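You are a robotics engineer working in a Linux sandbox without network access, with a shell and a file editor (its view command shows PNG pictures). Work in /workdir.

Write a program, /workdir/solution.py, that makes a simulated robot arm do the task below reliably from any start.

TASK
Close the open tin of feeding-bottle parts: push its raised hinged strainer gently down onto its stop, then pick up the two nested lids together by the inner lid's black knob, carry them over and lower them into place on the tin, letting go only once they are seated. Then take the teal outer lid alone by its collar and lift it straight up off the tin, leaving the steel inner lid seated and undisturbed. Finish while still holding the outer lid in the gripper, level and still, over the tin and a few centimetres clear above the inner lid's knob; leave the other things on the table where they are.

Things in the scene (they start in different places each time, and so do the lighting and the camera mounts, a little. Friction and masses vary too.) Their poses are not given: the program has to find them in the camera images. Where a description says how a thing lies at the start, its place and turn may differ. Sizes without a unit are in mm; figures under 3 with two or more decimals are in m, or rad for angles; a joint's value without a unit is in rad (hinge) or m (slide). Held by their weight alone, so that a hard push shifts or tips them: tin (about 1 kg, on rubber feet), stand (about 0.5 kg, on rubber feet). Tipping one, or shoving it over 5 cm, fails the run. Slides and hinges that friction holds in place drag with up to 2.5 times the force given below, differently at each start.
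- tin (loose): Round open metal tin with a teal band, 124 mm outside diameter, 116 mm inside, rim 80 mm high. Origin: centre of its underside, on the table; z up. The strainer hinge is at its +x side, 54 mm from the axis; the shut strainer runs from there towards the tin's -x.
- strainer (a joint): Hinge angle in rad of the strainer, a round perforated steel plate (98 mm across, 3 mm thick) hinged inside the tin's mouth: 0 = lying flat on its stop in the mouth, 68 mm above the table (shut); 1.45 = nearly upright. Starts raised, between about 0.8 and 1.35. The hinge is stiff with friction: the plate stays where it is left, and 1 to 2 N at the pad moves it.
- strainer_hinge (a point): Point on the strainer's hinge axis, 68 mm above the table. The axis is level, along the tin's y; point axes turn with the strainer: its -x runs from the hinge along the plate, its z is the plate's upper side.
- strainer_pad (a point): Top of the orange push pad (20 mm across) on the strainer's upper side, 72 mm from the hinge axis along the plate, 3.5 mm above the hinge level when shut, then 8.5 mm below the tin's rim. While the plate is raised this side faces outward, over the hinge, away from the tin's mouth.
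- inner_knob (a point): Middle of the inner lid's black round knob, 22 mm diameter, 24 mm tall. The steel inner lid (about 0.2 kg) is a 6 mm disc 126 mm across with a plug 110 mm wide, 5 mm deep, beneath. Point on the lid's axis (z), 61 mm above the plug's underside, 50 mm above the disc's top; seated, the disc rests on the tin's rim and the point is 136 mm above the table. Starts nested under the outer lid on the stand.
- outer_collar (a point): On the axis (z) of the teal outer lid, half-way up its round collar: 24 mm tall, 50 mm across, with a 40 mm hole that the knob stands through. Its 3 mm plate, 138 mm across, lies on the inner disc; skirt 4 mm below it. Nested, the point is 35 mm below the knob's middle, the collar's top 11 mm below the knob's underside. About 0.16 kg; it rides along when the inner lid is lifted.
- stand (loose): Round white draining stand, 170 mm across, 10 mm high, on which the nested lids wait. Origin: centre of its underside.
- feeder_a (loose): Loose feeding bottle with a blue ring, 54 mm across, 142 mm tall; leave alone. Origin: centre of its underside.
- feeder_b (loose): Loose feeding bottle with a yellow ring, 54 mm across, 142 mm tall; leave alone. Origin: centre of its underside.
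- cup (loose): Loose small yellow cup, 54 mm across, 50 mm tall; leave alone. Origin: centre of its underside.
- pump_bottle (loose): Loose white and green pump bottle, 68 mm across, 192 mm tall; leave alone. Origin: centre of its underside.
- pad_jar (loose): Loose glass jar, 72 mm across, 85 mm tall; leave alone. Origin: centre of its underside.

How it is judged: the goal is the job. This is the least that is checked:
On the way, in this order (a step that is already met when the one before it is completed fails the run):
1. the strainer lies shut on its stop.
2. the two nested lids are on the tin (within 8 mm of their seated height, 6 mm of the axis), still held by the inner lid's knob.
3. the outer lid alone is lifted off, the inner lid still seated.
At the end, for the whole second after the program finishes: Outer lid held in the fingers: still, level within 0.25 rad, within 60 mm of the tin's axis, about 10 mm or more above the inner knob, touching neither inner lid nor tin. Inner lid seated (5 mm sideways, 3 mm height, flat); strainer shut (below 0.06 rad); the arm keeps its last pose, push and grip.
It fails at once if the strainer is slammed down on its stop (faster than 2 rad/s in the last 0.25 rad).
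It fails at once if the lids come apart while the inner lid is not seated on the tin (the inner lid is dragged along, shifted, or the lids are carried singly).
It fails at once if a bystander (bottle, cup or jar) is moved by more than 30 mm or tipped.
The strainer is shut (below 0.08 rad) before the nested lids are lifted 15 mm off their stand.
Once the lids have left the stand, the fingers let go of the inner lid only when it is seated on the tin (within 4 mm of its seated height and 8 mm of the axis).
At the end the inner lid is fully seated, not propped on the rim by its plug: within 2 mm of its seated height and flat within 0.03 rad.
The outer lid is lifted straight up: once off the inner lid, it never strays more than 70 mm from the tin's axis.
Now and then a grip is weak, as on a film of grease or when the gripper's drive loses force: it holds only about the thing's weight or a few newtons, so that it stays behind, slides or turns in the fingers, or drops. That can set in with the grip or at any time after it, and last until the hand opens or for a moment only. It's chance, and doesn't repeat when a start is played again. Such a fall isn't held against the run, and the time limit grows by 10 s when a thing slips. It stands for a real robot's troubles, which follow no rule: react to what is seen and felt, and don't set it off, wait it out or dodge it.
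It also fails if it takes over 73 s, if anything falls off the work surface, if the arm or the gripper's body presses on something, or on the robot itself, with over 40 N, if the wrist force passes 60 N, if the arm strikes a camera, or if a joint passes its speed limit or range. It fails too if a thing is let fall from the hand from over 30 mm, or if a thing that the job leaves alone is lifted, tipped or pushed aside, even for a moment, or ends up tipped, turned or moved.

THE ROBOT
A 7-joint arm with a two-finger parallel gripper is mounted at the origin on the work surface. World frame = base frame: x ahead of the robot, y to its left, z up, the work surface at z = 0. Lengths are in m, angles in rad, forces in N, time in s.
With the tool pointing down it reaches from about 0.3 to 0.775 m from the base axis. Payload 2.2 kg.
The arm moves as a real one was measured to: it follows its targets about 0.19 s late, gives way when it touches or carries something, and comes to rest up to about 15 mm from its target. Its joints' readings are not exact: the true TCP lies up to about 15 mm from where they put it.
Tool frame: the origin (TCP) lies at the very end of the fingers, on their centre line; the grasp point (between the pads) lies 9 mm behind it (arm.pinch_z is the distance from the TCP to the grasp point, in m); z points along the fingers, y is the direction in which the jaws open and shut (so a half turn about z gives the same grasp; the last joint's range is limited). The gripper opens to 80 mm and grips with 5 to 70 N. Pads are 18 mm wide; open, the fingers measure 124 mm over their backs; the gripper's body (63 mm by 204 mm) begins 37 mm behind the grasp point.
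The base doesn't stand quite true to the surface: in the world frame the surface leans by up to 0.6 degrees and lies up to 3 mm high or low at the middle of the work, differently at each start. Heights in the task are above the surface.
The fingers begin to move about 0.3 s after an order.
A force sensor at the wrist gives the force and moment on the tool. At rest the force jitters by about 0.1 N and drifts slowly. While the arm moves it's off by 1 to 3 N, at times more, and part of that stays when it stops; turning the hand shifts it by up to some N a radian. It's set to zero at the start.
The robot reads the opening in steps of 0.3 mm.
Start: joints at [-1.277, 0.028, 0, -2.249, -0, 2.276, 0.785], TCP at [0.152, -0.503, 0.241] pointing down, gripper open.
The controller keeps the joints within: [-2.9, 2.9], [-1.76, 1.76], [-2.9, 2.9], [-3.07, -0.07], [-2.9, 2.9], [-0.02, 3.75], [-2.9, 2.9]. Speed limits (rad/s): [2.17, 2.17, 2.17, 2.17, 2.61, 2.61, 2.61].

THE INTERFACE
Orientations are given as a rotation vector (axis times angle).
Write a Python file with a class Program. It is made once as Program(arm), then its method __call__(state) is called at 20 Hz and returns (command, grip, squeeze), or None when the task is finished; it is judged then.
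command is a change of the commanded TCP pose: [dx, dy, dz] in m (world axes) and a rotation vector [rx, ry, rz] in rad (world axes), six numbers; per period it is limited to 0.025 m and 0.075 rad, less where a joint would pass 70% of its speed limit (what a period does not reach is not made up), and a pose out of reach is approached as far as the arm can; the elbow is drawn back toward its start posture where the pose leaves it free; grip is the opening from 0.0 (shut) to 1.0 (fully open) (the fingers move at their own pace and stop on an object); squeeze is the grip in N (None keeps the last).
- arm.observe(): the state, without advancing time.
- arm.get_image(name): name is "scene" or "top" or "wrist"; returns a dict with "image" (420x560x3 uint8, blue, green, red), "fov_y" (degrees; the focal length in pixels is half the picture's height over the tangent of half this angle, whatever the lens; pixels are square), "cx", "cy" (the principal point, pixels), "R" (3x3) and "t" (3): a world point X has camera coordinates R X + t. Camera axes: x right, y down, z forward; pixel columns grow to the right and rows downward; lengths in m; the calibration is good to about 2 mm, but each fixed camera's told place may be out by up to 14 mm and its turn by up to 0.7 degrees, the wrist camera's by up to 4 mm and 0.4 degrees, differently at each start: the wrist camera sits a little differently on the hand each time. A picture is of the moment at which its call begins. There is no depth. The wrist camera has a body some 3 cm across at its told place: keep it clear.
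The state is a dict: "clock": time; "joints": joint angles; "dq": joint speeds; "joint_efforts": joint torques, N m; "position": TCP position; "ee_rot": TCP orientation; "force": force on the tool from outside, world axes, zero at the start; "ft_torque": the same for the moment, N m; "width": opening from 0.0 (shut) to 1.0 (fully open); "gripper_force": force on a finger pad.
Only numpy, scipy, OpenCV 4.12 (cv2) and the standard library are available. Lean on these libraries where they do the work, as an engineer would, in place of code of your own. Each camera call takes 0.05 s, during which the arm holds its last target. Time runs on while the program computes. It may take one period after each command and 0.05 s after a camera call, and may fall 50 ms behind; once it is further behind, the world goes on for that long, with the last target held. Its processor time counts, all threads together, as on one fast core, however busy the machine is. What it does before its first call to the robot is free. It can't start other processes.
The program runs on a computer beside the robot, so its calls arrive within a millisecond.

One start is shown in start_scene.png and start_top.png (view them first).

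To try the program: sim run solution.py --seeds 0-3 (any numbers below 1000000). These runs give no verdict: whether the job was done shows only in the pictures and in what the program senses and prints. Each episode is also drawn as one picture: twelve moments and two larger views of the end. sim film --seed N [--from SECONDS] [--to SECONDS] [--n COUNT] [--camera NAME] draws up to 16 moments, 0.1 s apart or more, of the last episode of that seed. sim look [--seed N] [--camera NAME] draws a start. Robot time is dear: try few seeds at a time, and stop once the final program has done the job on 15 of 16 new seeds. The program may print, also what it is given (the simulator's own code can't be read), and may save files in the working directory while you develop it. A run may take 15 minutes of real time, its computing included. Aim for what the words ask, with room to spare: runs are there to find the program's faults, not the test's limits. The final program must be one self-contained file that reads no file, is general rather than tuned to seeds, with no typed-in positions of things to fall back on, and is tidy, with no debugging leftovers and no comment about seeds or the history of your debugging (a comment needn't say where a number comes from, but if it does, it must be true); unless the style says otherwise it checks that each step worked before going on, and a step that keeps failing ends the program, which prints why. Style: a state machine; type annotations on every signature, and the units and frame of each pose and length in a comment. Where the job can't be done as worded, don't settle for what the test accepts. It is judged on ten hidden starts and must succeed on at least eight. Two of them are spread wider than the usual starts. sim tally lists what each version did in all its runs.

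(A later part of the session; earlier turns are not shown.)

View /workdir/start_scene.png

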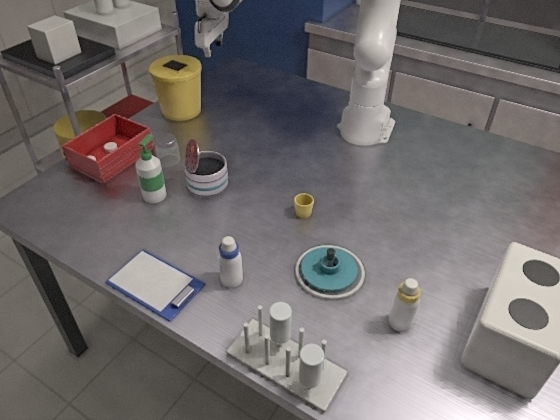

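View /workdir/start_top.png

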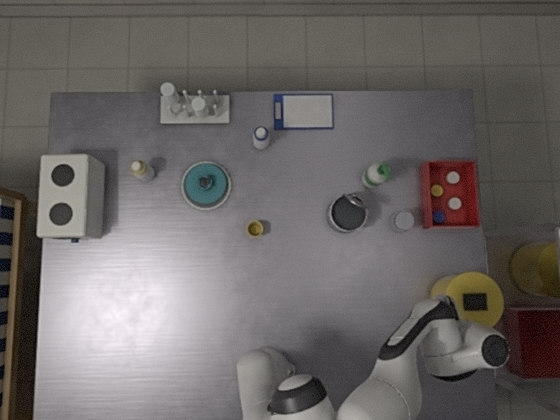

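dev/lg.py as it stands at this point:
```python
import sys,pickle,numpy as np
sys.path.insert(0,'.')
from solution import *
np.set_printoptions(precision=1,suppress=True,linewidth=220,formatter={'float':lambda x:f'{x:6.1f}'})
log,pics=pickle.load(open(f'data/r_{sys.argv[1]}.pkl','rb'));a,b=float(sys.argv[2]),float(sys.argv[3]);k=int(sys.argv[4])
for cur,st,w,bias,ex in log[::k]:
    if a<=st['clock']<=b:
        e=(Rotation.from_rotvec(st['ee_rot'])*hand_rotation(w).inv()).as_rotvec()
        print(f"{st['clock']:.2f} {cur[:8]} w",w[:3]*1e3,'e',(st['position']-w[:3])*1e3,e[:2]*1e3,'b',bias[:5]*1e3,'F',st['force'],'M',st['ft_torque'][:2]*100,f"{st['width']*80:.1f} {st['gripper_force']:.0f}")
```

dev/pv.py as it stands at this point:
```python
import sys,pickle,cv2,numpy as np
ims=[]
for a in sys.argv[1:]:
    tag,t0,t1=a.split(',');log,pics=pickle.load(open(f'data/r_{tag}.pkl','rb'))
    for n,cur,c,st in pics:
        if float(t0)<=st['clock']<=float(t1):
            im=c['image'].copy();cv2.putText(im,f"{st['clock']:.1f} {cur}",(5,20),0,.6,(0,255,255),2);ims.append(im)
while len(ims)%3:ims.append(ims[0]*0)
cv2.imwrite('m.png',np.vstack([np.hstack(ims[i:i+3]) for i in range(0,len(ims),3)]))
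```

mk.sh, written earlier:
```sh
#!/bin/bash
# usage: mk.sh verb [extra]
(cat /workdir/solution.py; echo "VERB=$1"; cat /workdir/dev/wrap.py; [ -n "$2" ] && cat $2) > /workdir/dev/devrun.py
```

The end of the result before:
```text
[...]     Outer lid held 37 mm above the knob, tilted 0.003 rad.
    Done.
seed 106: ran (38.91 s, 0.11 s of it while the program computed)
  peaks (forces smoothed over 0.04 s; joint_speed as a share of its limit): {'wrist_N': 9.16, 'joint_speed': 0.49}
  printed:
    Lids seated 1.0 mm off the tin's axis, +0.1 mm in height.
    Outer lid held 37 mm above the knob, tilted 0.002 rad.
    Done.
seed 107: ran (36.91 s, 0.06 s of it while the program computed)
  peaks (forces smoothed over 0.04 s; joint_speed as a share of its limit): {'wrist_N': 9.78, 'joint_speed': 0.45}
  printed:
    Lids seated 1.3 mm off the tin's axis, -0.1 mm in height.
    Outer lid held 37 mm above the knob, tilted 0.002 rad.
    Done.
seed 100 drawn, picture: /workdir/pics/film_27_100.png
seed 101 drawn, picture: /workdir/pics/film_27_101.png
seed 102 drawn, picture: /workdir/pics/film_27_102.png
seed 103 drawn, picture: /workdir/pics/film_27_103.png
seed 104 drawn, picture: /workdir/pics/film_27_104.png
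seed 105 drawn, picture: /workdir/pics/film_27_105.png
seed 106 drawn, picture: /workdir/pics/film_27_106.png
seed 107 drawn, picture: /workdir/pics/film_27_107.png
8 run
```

```bash
cd /workdir; cat > dev/sheet.py <<'E'
import sys,cv2,numpy as np
rows=[]
for f in sys.argv[1:]:
    im=cv2.imread(f);r=lambda a:cv2.resize(a,(320,240),interpolation=cv2.INTER_AREA)
    o=np.hstack([r(im[:225,:300]),r(im[450:675,900:]),r(im[675:,:600])]);cv2.putText(o,f[-7:-4],(250,230),0,.7,(0,0,255),2);rows.append(o)
cv2.imwrite('m.png',np.vstack([np.hstack(rows[i:i+2]) for i in range(0,len(rows),2)]))
E
python3 dev/sheet.py pics/film_27_10?.png
```

View /workdir/m.png

View /workdir/pics/film_27_105.png

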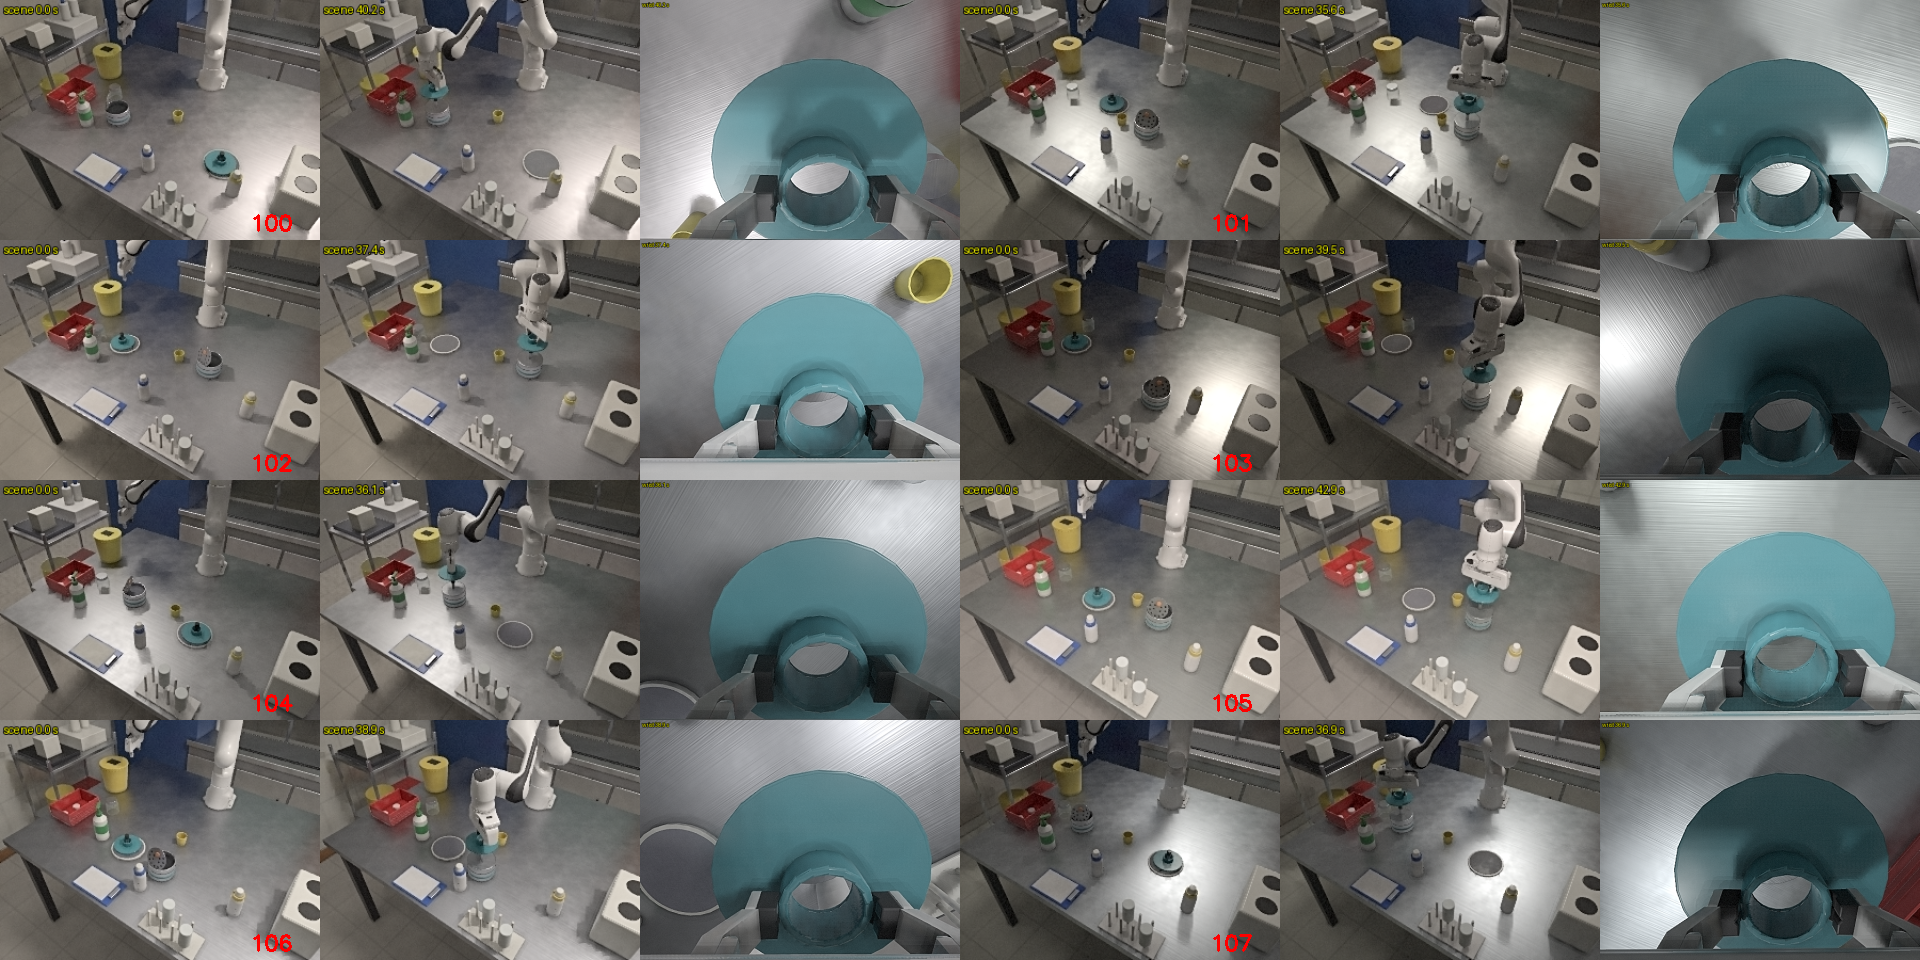

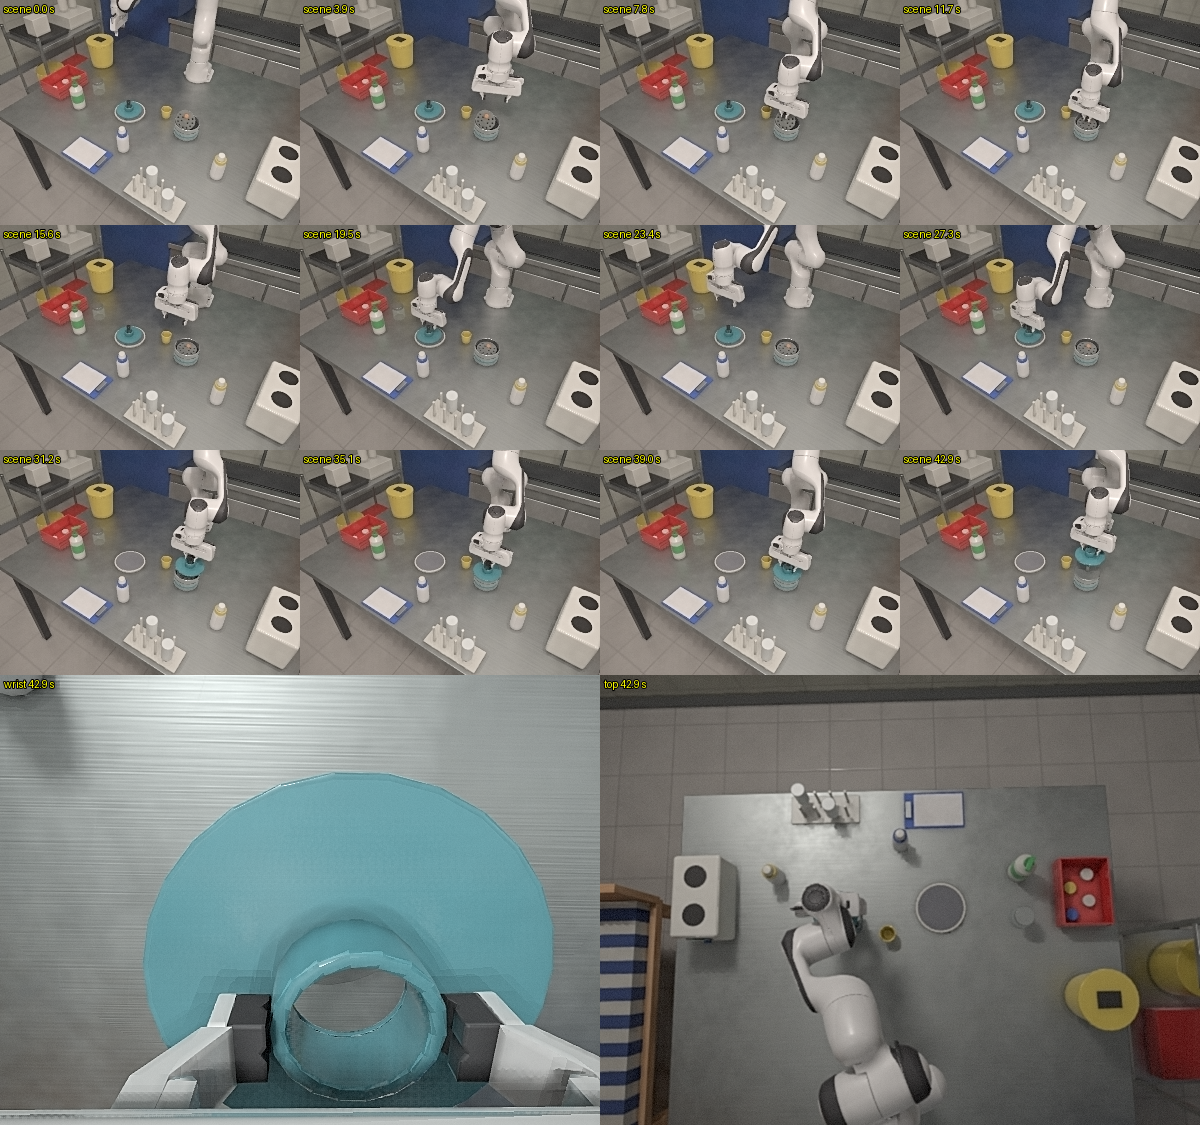

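```bash
cd /workdir; sim run solution.py --seeds 108-115 | tee out.txt | grep -v drawn; python3 dev/sheet.py $(grep -o '/workdir/pics/film[^ ]*' out.txt)
```

View /workdir/m.png

```text
seed 108: ran (38.8 s, 0.05 s of it while the program computed)
  peaks (forces smoothed over 0.04 s; joint_speed as a share of its limit): {'wrist_N': 8.39, 'joint_speed': 0.38}
  printed:
    Lids seated 1.3 mm off the tin's axis, +0.0 mm in height.
    Outer lid held 37 mm above the knob, tilted 0.003 rad.
    Done.
seed 109: ran (37.77 s, 0.07 s of it while the program computed)
  peaks (forces smoothed over 0.04 s; joint_speed as a share of its limit): {'wrist_N': 9.32, 'joint_speed': 0.26}
  printed:
    Lids seated 2.0 mm off the tin's axis, +0.1 mm in height.
    Outer lid held 37 mm above the knob, tilted 0.004 rad.
    Done.
seed 110: ran (36.72 s, 0.07 s of it while the program computed)
  peaks (forces smoothed over 0.04 s; joint_speed as a share of its limit): {'wrist_N': 9.17, 'joint_speed': 0.43}
  printed:
    Lids seated 0.9 mm off the tin's axis, +0.0 mm in height.
    Outer lid held 37 mm above the knob, tilted 0.002 rad.
    Done.
seed 111: ran (36.21 s, 0.06 s of it while the program computed)
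  peaks (forces smoothed over 0.04 s; joint_speed as a share of its limit): {'wrist_N': 9.06, 'joint_speed': 0.5}
  printed:
    Lids seated 1.7 mm off the tin's axis, -0.1 mm in height.
    Outer lid held 37 mm above the knob, tilted 0.004 rad.
    Done.
seed 112: stopped at 73.00 s: out of time (73.0 s)
  peaks (forces smoothed over 0.04 s; joint_speed as a share of its limit): {'wrist_N': 8.69, 'joint_speed': 0.51}
  printed:
    Lids seated 0.7 mm off the tin's axis, +0.1 mm in height.
    36.8 s: the outer lid is sliding in the fingers
    48.5 s: the outer lid is sliding in the fingers
    60.6 s: the outer lid is sliding in the fingers
seed 113: ran (43.4 s)
  peaks (forces smoothed over 0.04 s; joint_speed as a share of its limit): {'wrist_N': 10.24, 'joint_speed': 0.42}
  printed:
    22.1 s: the lids slipped out of the fingers
    Lids seated 1.7 mm off the tin's axis, -0.2 mm in height.
    Outer lid held 37 mm above the knob, tilted 0.003 rad.
    Done.
seed 114: ran (37.73 s, 0.07 s of it while the program computed)
  peaks (forces smoothed over 0.04 s; joint_speed as a share of its limit): {'wrist_N': 9.76, 'joint_speed': 0.44}
  printed:
    Lids seated 1.9 mm off the tin's axis, -0.1 mm in height.
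    Outer lid held 37 mm above the knob, tilted 0.003 rad.
    Done.
seed 115: ran (37.26 s, 0.06 s of it while the program computed)
  peaks (forces smoothed over 0.04 s; joint_speed as a share of its limit): {'wrist_N': 8.96, 'joint_speed': 0.49}
  printed:
    Lids seated 1.9 mm off the tin's axis, -0.1 mm in height.
    Outer lid held 37 mm above the knob, tilted 0.002 rad.
    Done.
8 run
```

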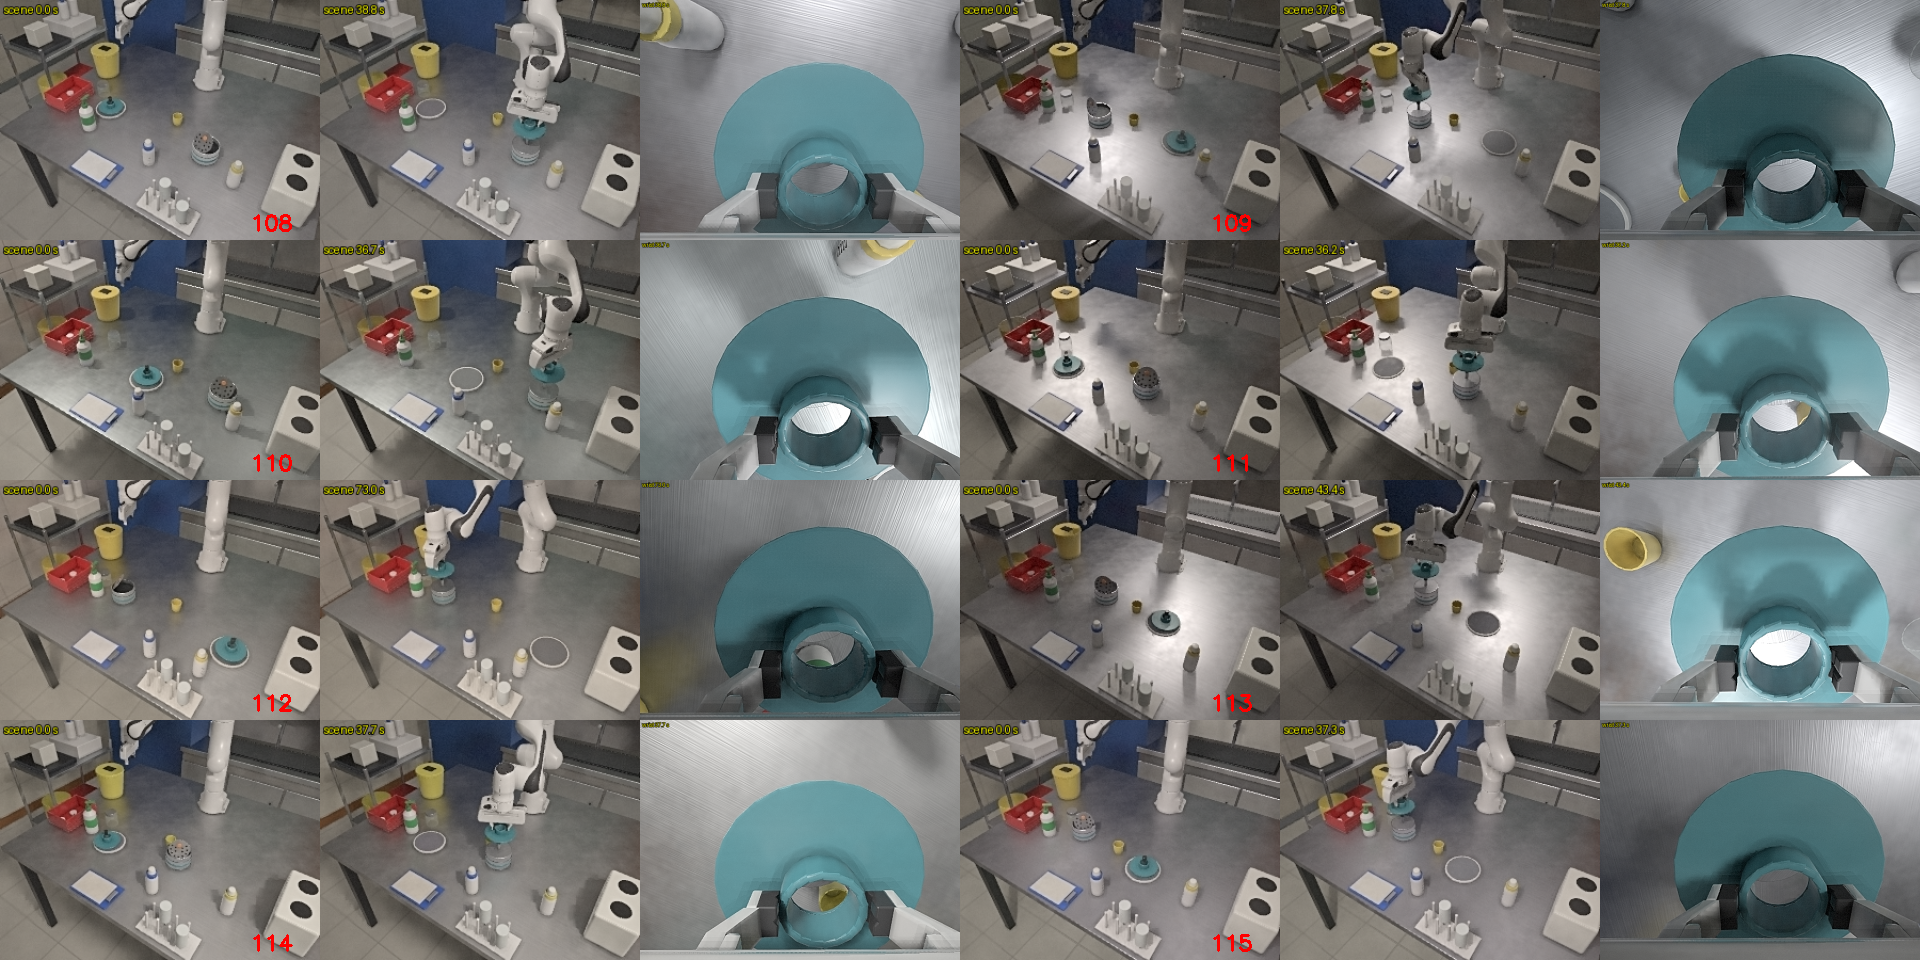

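```bash
cd /workdir; cat > dev/x_stop.py <<'E'
class Program(Program):
    def put_back_outer_lid(s):
        for i in range(4):
            yield from s.wait(.25);print('creep',s.measure_hold(),s.held[0]*1e3,s.held[1]*1e3)
        return Step.FAILED
E
dev/mk.sh 1 dev/x_stop.py; sim run dev/devrun.py --seeds 112 | tee out.txt | tail -32 | cut -c1-190; t=$(grep -o 'tag [^ ]*' out.txt | cut -c5-); python3 dev/lg.py $t 31.5 39 4;  python3 dev/pv.py $t,32,37.5
```

View /workdir/m.png

```text
         choose_yaw [0ms] 1.9
         track_lid [18ms] [575.5 356.   23.9] tilt [-23.6 -36.6]
         track_lid [15ms] [575.5 358.3  24.4] tilt [-23.2 -30.2]
    21.70 carry_lids p [574.9 357.5  60.7] F [-0.1 -0.3  1.1] w 20.9 gf 45 off [ 45.4 630.7 -66.9] [  3.  -25.1] held [ 1.7 -0.2 36.2]
         plan_carry [28ms] (array([552.1,  42.2]), 0.105)
         track_lid [22ms] [580.4 360.3 115.5] tilt [-19.9 -43. ]
    26.60 seat_lids p [ 522.5 -276.   162.5] F [-0.3 -0.8 -3.7] w 20.9 gf 45 off [ 50.4 632.8  24.2] [  6.3 -37.9] held [ 1.4 -0.3 38.8]
         track_lid [19ms] [ 522.2 -275.8  123.7] tilt [-30.3  -5.5]
         track_lid [12ms] [ 532.7 -271.6  106.5] tilt [-16.6  -6.7]
         track_lid [16ms] [ 530.5 -272.9   91.4] tilt [-35.8  -8.1]
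    30.65 release_lids p [ 530.7 -273.   130.1] F [-1.4  0.7  4. ] w 20.9 gf 45 off [ 0.4 -0.5  0.1] [-9.6 -3. ] held [ 1.3 -0.5 38.7]
         track_lid [17ms] [ 530.8 -273.1   91.5] tilt [-31.2  -9.1]
    Lids seated 1.0 mm off the tin's axis, +0.1 mm in height.
    31.90 grasp_collar p [ 531.9 -271.1  130. ] F [-0.2 -0.2 -0.1] w 80.0 gf 0 off [0. 0. 0.] [0. 0.] held [ 1.3 -0.5 38.7]
         track_lid [24ms] [ 530.  -272.7   91.6] tilt [-26.2  -8.4]
    34.15 lift_outer_lid p [ 530.3 -273.   107.1] F [-0.4  0.   0.4] w 49.3 gf 35 off [-0.8  0.5  0.1] [5.  0.7] held [ 0.9 -0.2 15.5]
         track_lid [30ms] [ 531.1 -273.2  194.6] tilt [-18.5  -8.2]
         track_lid [21ms] [ 530.9 -273.3  193.8] tilt [23.9  7.3]
    36.9 s: the outer lid is sliding in the fingers
    36.90 put_back_outer_lid p [ 531.2 -273.3  210.2] F [-0.1 -0.3 -1.5] w 49.3 gf 35 off [  0.2  -0.2 102.4] [55.1 16.5] held [ 0.7 -0.3 16.4]
         track_lid [22ms] [ 530.9 -273.1  194.7] tilt [-30.4 -11.3]
    creep 0.004875866368729404 [ 0.9 -0.2 15.5] [   -8.5    -2.4 -1000. ]
         track_lid [25ms] [ 530.9 -273.3  194.6] tilt [-12.9  -5.9]
    creep 0.0014383311318019122 [ 0.8 -0.3 15.7] [ -26.8   -1.7 -999.6]
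         track_lid [24ms] [ 530.7 -273.4  193.4] tilt [35.2 -0.3]
    creep 0.004494799740852609 [ 0.7 -0.5 16.8] [ -74.5   -8.6 -997.2]
         track_lid [24ms] [ 531.  -273.1  194.7] tilt [-31.  -10.9]
    creep 0.005963087441134966 [ 0.9 -0.2 15.5] [   -7.9    -1.8 -1000. ]
    Giving up: the outer lid is sliding in the fingers
    tag 0.0231_0.5514 held [ 0.9 -0.2 15.5] tilt [-31.  -10.9] F [-0.2 -0.3 -1.5]
seed 112 drawn, picture: /workdir/pics/film_36_112.png
1 run
31.50 release_ w [ 530.7 -273.0  130.1] e [   1.3    1.9   -0.1] [   2.2   -8.1] b [   0.0    0.0    0.0    0.0    0.0] F [   0.0   -0.2    0.1] M [  -2.6    4.0] 66.1 0
31.70 release_ w [ 530.7 -273.0  130.1] e [   1.2    1.8   -0.1] [   2.8   -8.4] b [   0.0    0.0    0.0    0.0    0.0] F [  -0.3   -0.0   -0.2] M [  -2.0    6.5] 79.5 0
31.90 grasp_co w [ 530.4 -271.9  128.2] e [   1.5    0.8    1.8] [  10.1  -10.0] b [  -0.2   -0.3    0.0   -0.5    1.3] F [  -0.1   -0.2   -0.1] M [  -3.1    6.0] 80.0 0
32.15 grasp_co w [ 530.4 -271.9  120.7] e [   1.3    0.5    9.2] [   7.1   -8.1] b [  -0.9   -1.1    0.0   -3.4    6.3] F [  -0.2    0.1    0.3] M [  -3.0    4.0] 80.0 0
32.35 grasp_co w [ 530.4 -272.1  113.8] e [  -0.3    0.8   11.9] [   5.5    0.5] b [  -1.2   -1.5    0.0   -6.3    8.2] F [   0.3   -0.4    0.6] M [  -3.0    2.6] 80.0 0
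32.55 grasp_co w [ 530.5 -272.3  109.2] e [  -2.5    1.6    9.2] [   7.0   11.5] b [  -0.2   -2.2    0.0  -10.2    3.4] F [  -0.1   -0.4   -0.2] M [  -2.1    2.6] 80.0 0
32.75 grasp_co w [ 530.6 -272.5  107.6] e [  -2.0    1.3    5.4] [   3.8    9.4] b [   1.2   -3.0    0.0  -13.3   -3.1] F [  -0.2   -0.7    0.3] M [  -2.5    1.7] 80.0 0
32.95 grasp_co w [ 530.6 -272.5  106.2] e [  -0.8    0.7    4.2] [   0.4    4.0] b [   1.9   -3.4    0.0  -14.2   -6.7] F [  -0.2    0.1    0.1] M [  -1.8    3.3] 80.0 0
33.15 grasp_co w [ 530.6 -272.6  104.8] e [  -0.1    0.3    4.7] [  -1.5    0.4] b [   2.1   -3.6    0.0  -13.6   -7.6] F [  -0.4   -0.2    0.0] M [  -1.0    3.7] 80.0 0
33.35 grasp_co w [ 530.6 -272.6  108.7] e [  -0.0    0.1   -0.3] [  -2.0   -0.4] b [   2.1   -3.7   -4.6  -13.1   -7.6] F [  -0.5   -0.5    0.1] M [  -0.9    3.7] 80.0 0
33.55 grasp_co w [ 530.6 -272.6  108.7] e [  -0.3   -0.2   -1.4] [  -1.9   -0.1] b [   2.1   -3.7   -4.6  -13.1   -7.6] F [  -0.4   -0.3    0.2] M [  -1.8    3.6] 80.0 0
33.75 grasp_co w [ 530.6 -272.6  108.7] e [  -0.3   -0.3   -1.6] [  -1.9   -0.0] b [   2.1   -3.7   -4.6  -13.1   -7.6] F [  -0.6   -0.1   -0.1] M [  -2.1    4.2] 69.1 0
33.95 grasp_co w [ 530.6 -272.6  108.7] e [  -0.3   -0.3   -1.6] [  -2.1   -0.2] b [   2.1   -3.7   -4.6  -13.1   -7.6] F [  -0.6    0.1    0.3] M [   4.5    8.4] 49.8 27
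34.15 lift_out w [ 530.6 -272.6  109.2] e [  -0.3   -0.3   -2.1] [  -2.2   -0.1] b [   2.2   -3.6   -4.3  -12.8   -7.5] F [  -0.5   -0.1    0.3] M [   1.2    6.2] 49.3 35
34.40 lift_out w [ 530.6 -272.6  116.0] e [  -0.3   -0.3   -8.9] [  -2.1   -0.2] b [   2.3   -3.4   -3.1  -11.4   -7.5] F [  -0.5   -0.2    0.4] M [   0.6   10.4] 49.3 35
34.60 lift_out w [ 530.8 -272.9  127.6] e [   0.4   -0.3  -19.8] [   0.7   -1.8] b [   2.3   -3.2    0.2  -10.2   -6.9] F [  -0.5    0.1   -1.5] M [   0.1    6.7] 49.3 35
34.80 lift_out w [ 531.1 -273.3  139.3] e [   4.4   -1.7  -23.5] [  -2.3  -14.3] b [   0.5   -2.3    3.8   -7.7   -1.4] F [   0.0   -0.4   -1.6] M [  -0.6    4.0] 49.3 35
35.00 lift_out w [ 531.1 -273.3  151.0] e [   4.9   -2.1  -20.3] [  -4.7  -16.0] b [  -2.6   -0.9    7.4   -3.9    8.9] F [  -0.5   -0.2   -1.8] M [   0.5    7.1] 49.3 35
35.20 lift_out w [ 531.1 -273.3  162.7] e [   2.4   -0.9  -15.4] [  -0.9   -7.6] b [  -4.7   -0.1   10.4   -2.2   15.5] F [  -0.1   -0.2   -1.7] M [   0.0    5.8] 49.3 35
35.40 lift_out w [ 531.1 -273.3  174.4] e [   0.1    0.1  -11.6] [   1.6   -1.5] b [  -5.2    0.0   11.1   -2.7   17.5] F [  -0.7   -0.0   -1.3] M [  -0.3    5.6] 49.3 35
35.60 lift_out w [ 531.1 -273.3  186.1] e [  -1.1    0.6  -10.3] [   1.9    0.5] b [  -4.8   -0.2   10.4   -3.8   17.5] F [  -0.7   -0.3   -1.4] M [  -0.6    5.6] 49.3 35
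35.80 lift_out w [ 531.1 -273.3  197.7] e [  -1.0    0.5  -11.0] [   1.3    0.7] b [  -4.1   -0.5    9.7   -4.8   17.1] F [   0.0   -0.4   -1.7] M [  -0.3    4.9] 49.3 35
36.00 lift_out w [ 531.1 -273.3  206.5] e [  -0.3    0.3   -9.2] [   0.9    0.6] b [  -3.8   -0.7    9.6   -5.3   16.7] F [   0.1   -0.7   -1.8] M [  -0.8    4.1] 49.3 35
36.20 lift_out w [ 531.1 -273.3  208.0] e [   0.3    0.1   -1.0] [   0.2   -0.7] b [  -3.8   -0.8    9.1   -5.6   16.8] F [  -0.1   -0.2   -1.3] M [  -0.7    4.1] 49.3 35
36.45 lift_out w [ 531.1 -273.3  208.0] e [   0.3    0.1    2.3] [  -0.7   -1.6] b [  -4.0   -0.9    8.3   -5.6   17.2] F [  -0.2   -0.3   -1.6] M [   0.7    6.0] 49.3 35
36.65 lift_out w [ 531.1 -273.3  208.0] e [   0.2    0.0    2.3] [  -0.8   -1.3] b [  -4.0   -0.9    8.3   -5.6   17.2] F [  -0.2   -0.3   -1.4] M [   0.5    4.9] 49.3 35
36.85 lift_out w [ 531.1 -273.3  208.0] e [   0.2    0.0    2.3] [  -0.8   -1.2] b [  -4.0   -0.9    8.3   -5.6   17.2] F [  -0.2   -0.3   -1.5] M [   0.4    5.3] 49.3 35
37.10 put_back w [ 531.1 -273.3  208.0] e [   0.2    0.0    2.3] [  -0.8   -1.2] b [  -4.0   -0.9    8.3   -5.6   17.2] F [  -0.2   -0.1   -1.7] M [   0.0    5.3] 49.3 35
37.35 put_back w [ 531.1 -273.3  208.0] e [   0.2    0.0    2.3] [  -0.8   -1.2] b [  -4.0   -0.9    8.3   -5.6   17.2] F [  -0.3   -0.2   -1.5] M [  -0.5    4.5] 49.3 35
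37.60 put_back w [ 531.1 -273.3  208.0] e [   0.2    0.1    2.3] [  -0.8   -1.2] b [  -4.0   -0.9    8.3   -5.6   17.2] F [  -0.0   -0.2   -1.4] M [   0.2    6.1] 49.3 35
37.80 put_back w [ 531.1 -273.3  208.0] e [   0.2    0.1    2.3] [  -0.7   -1.2] b [  -4.0   -0.9    8.3   -5.6   17.2] F [  -0.2   -0.2   -1.5] M [  -0.0    4.9] 49.3 35
38.05 put_back w [ 531.1 -273.3  208.0] e [   0.2    0.0    2.3] [  -0.7   -1.2] b [  -4.0   -0.9    8.3   -5.6   17.2] F [  -0.1   -0.3   -1.5] M [   0.1    4.8] 49.3 35
```

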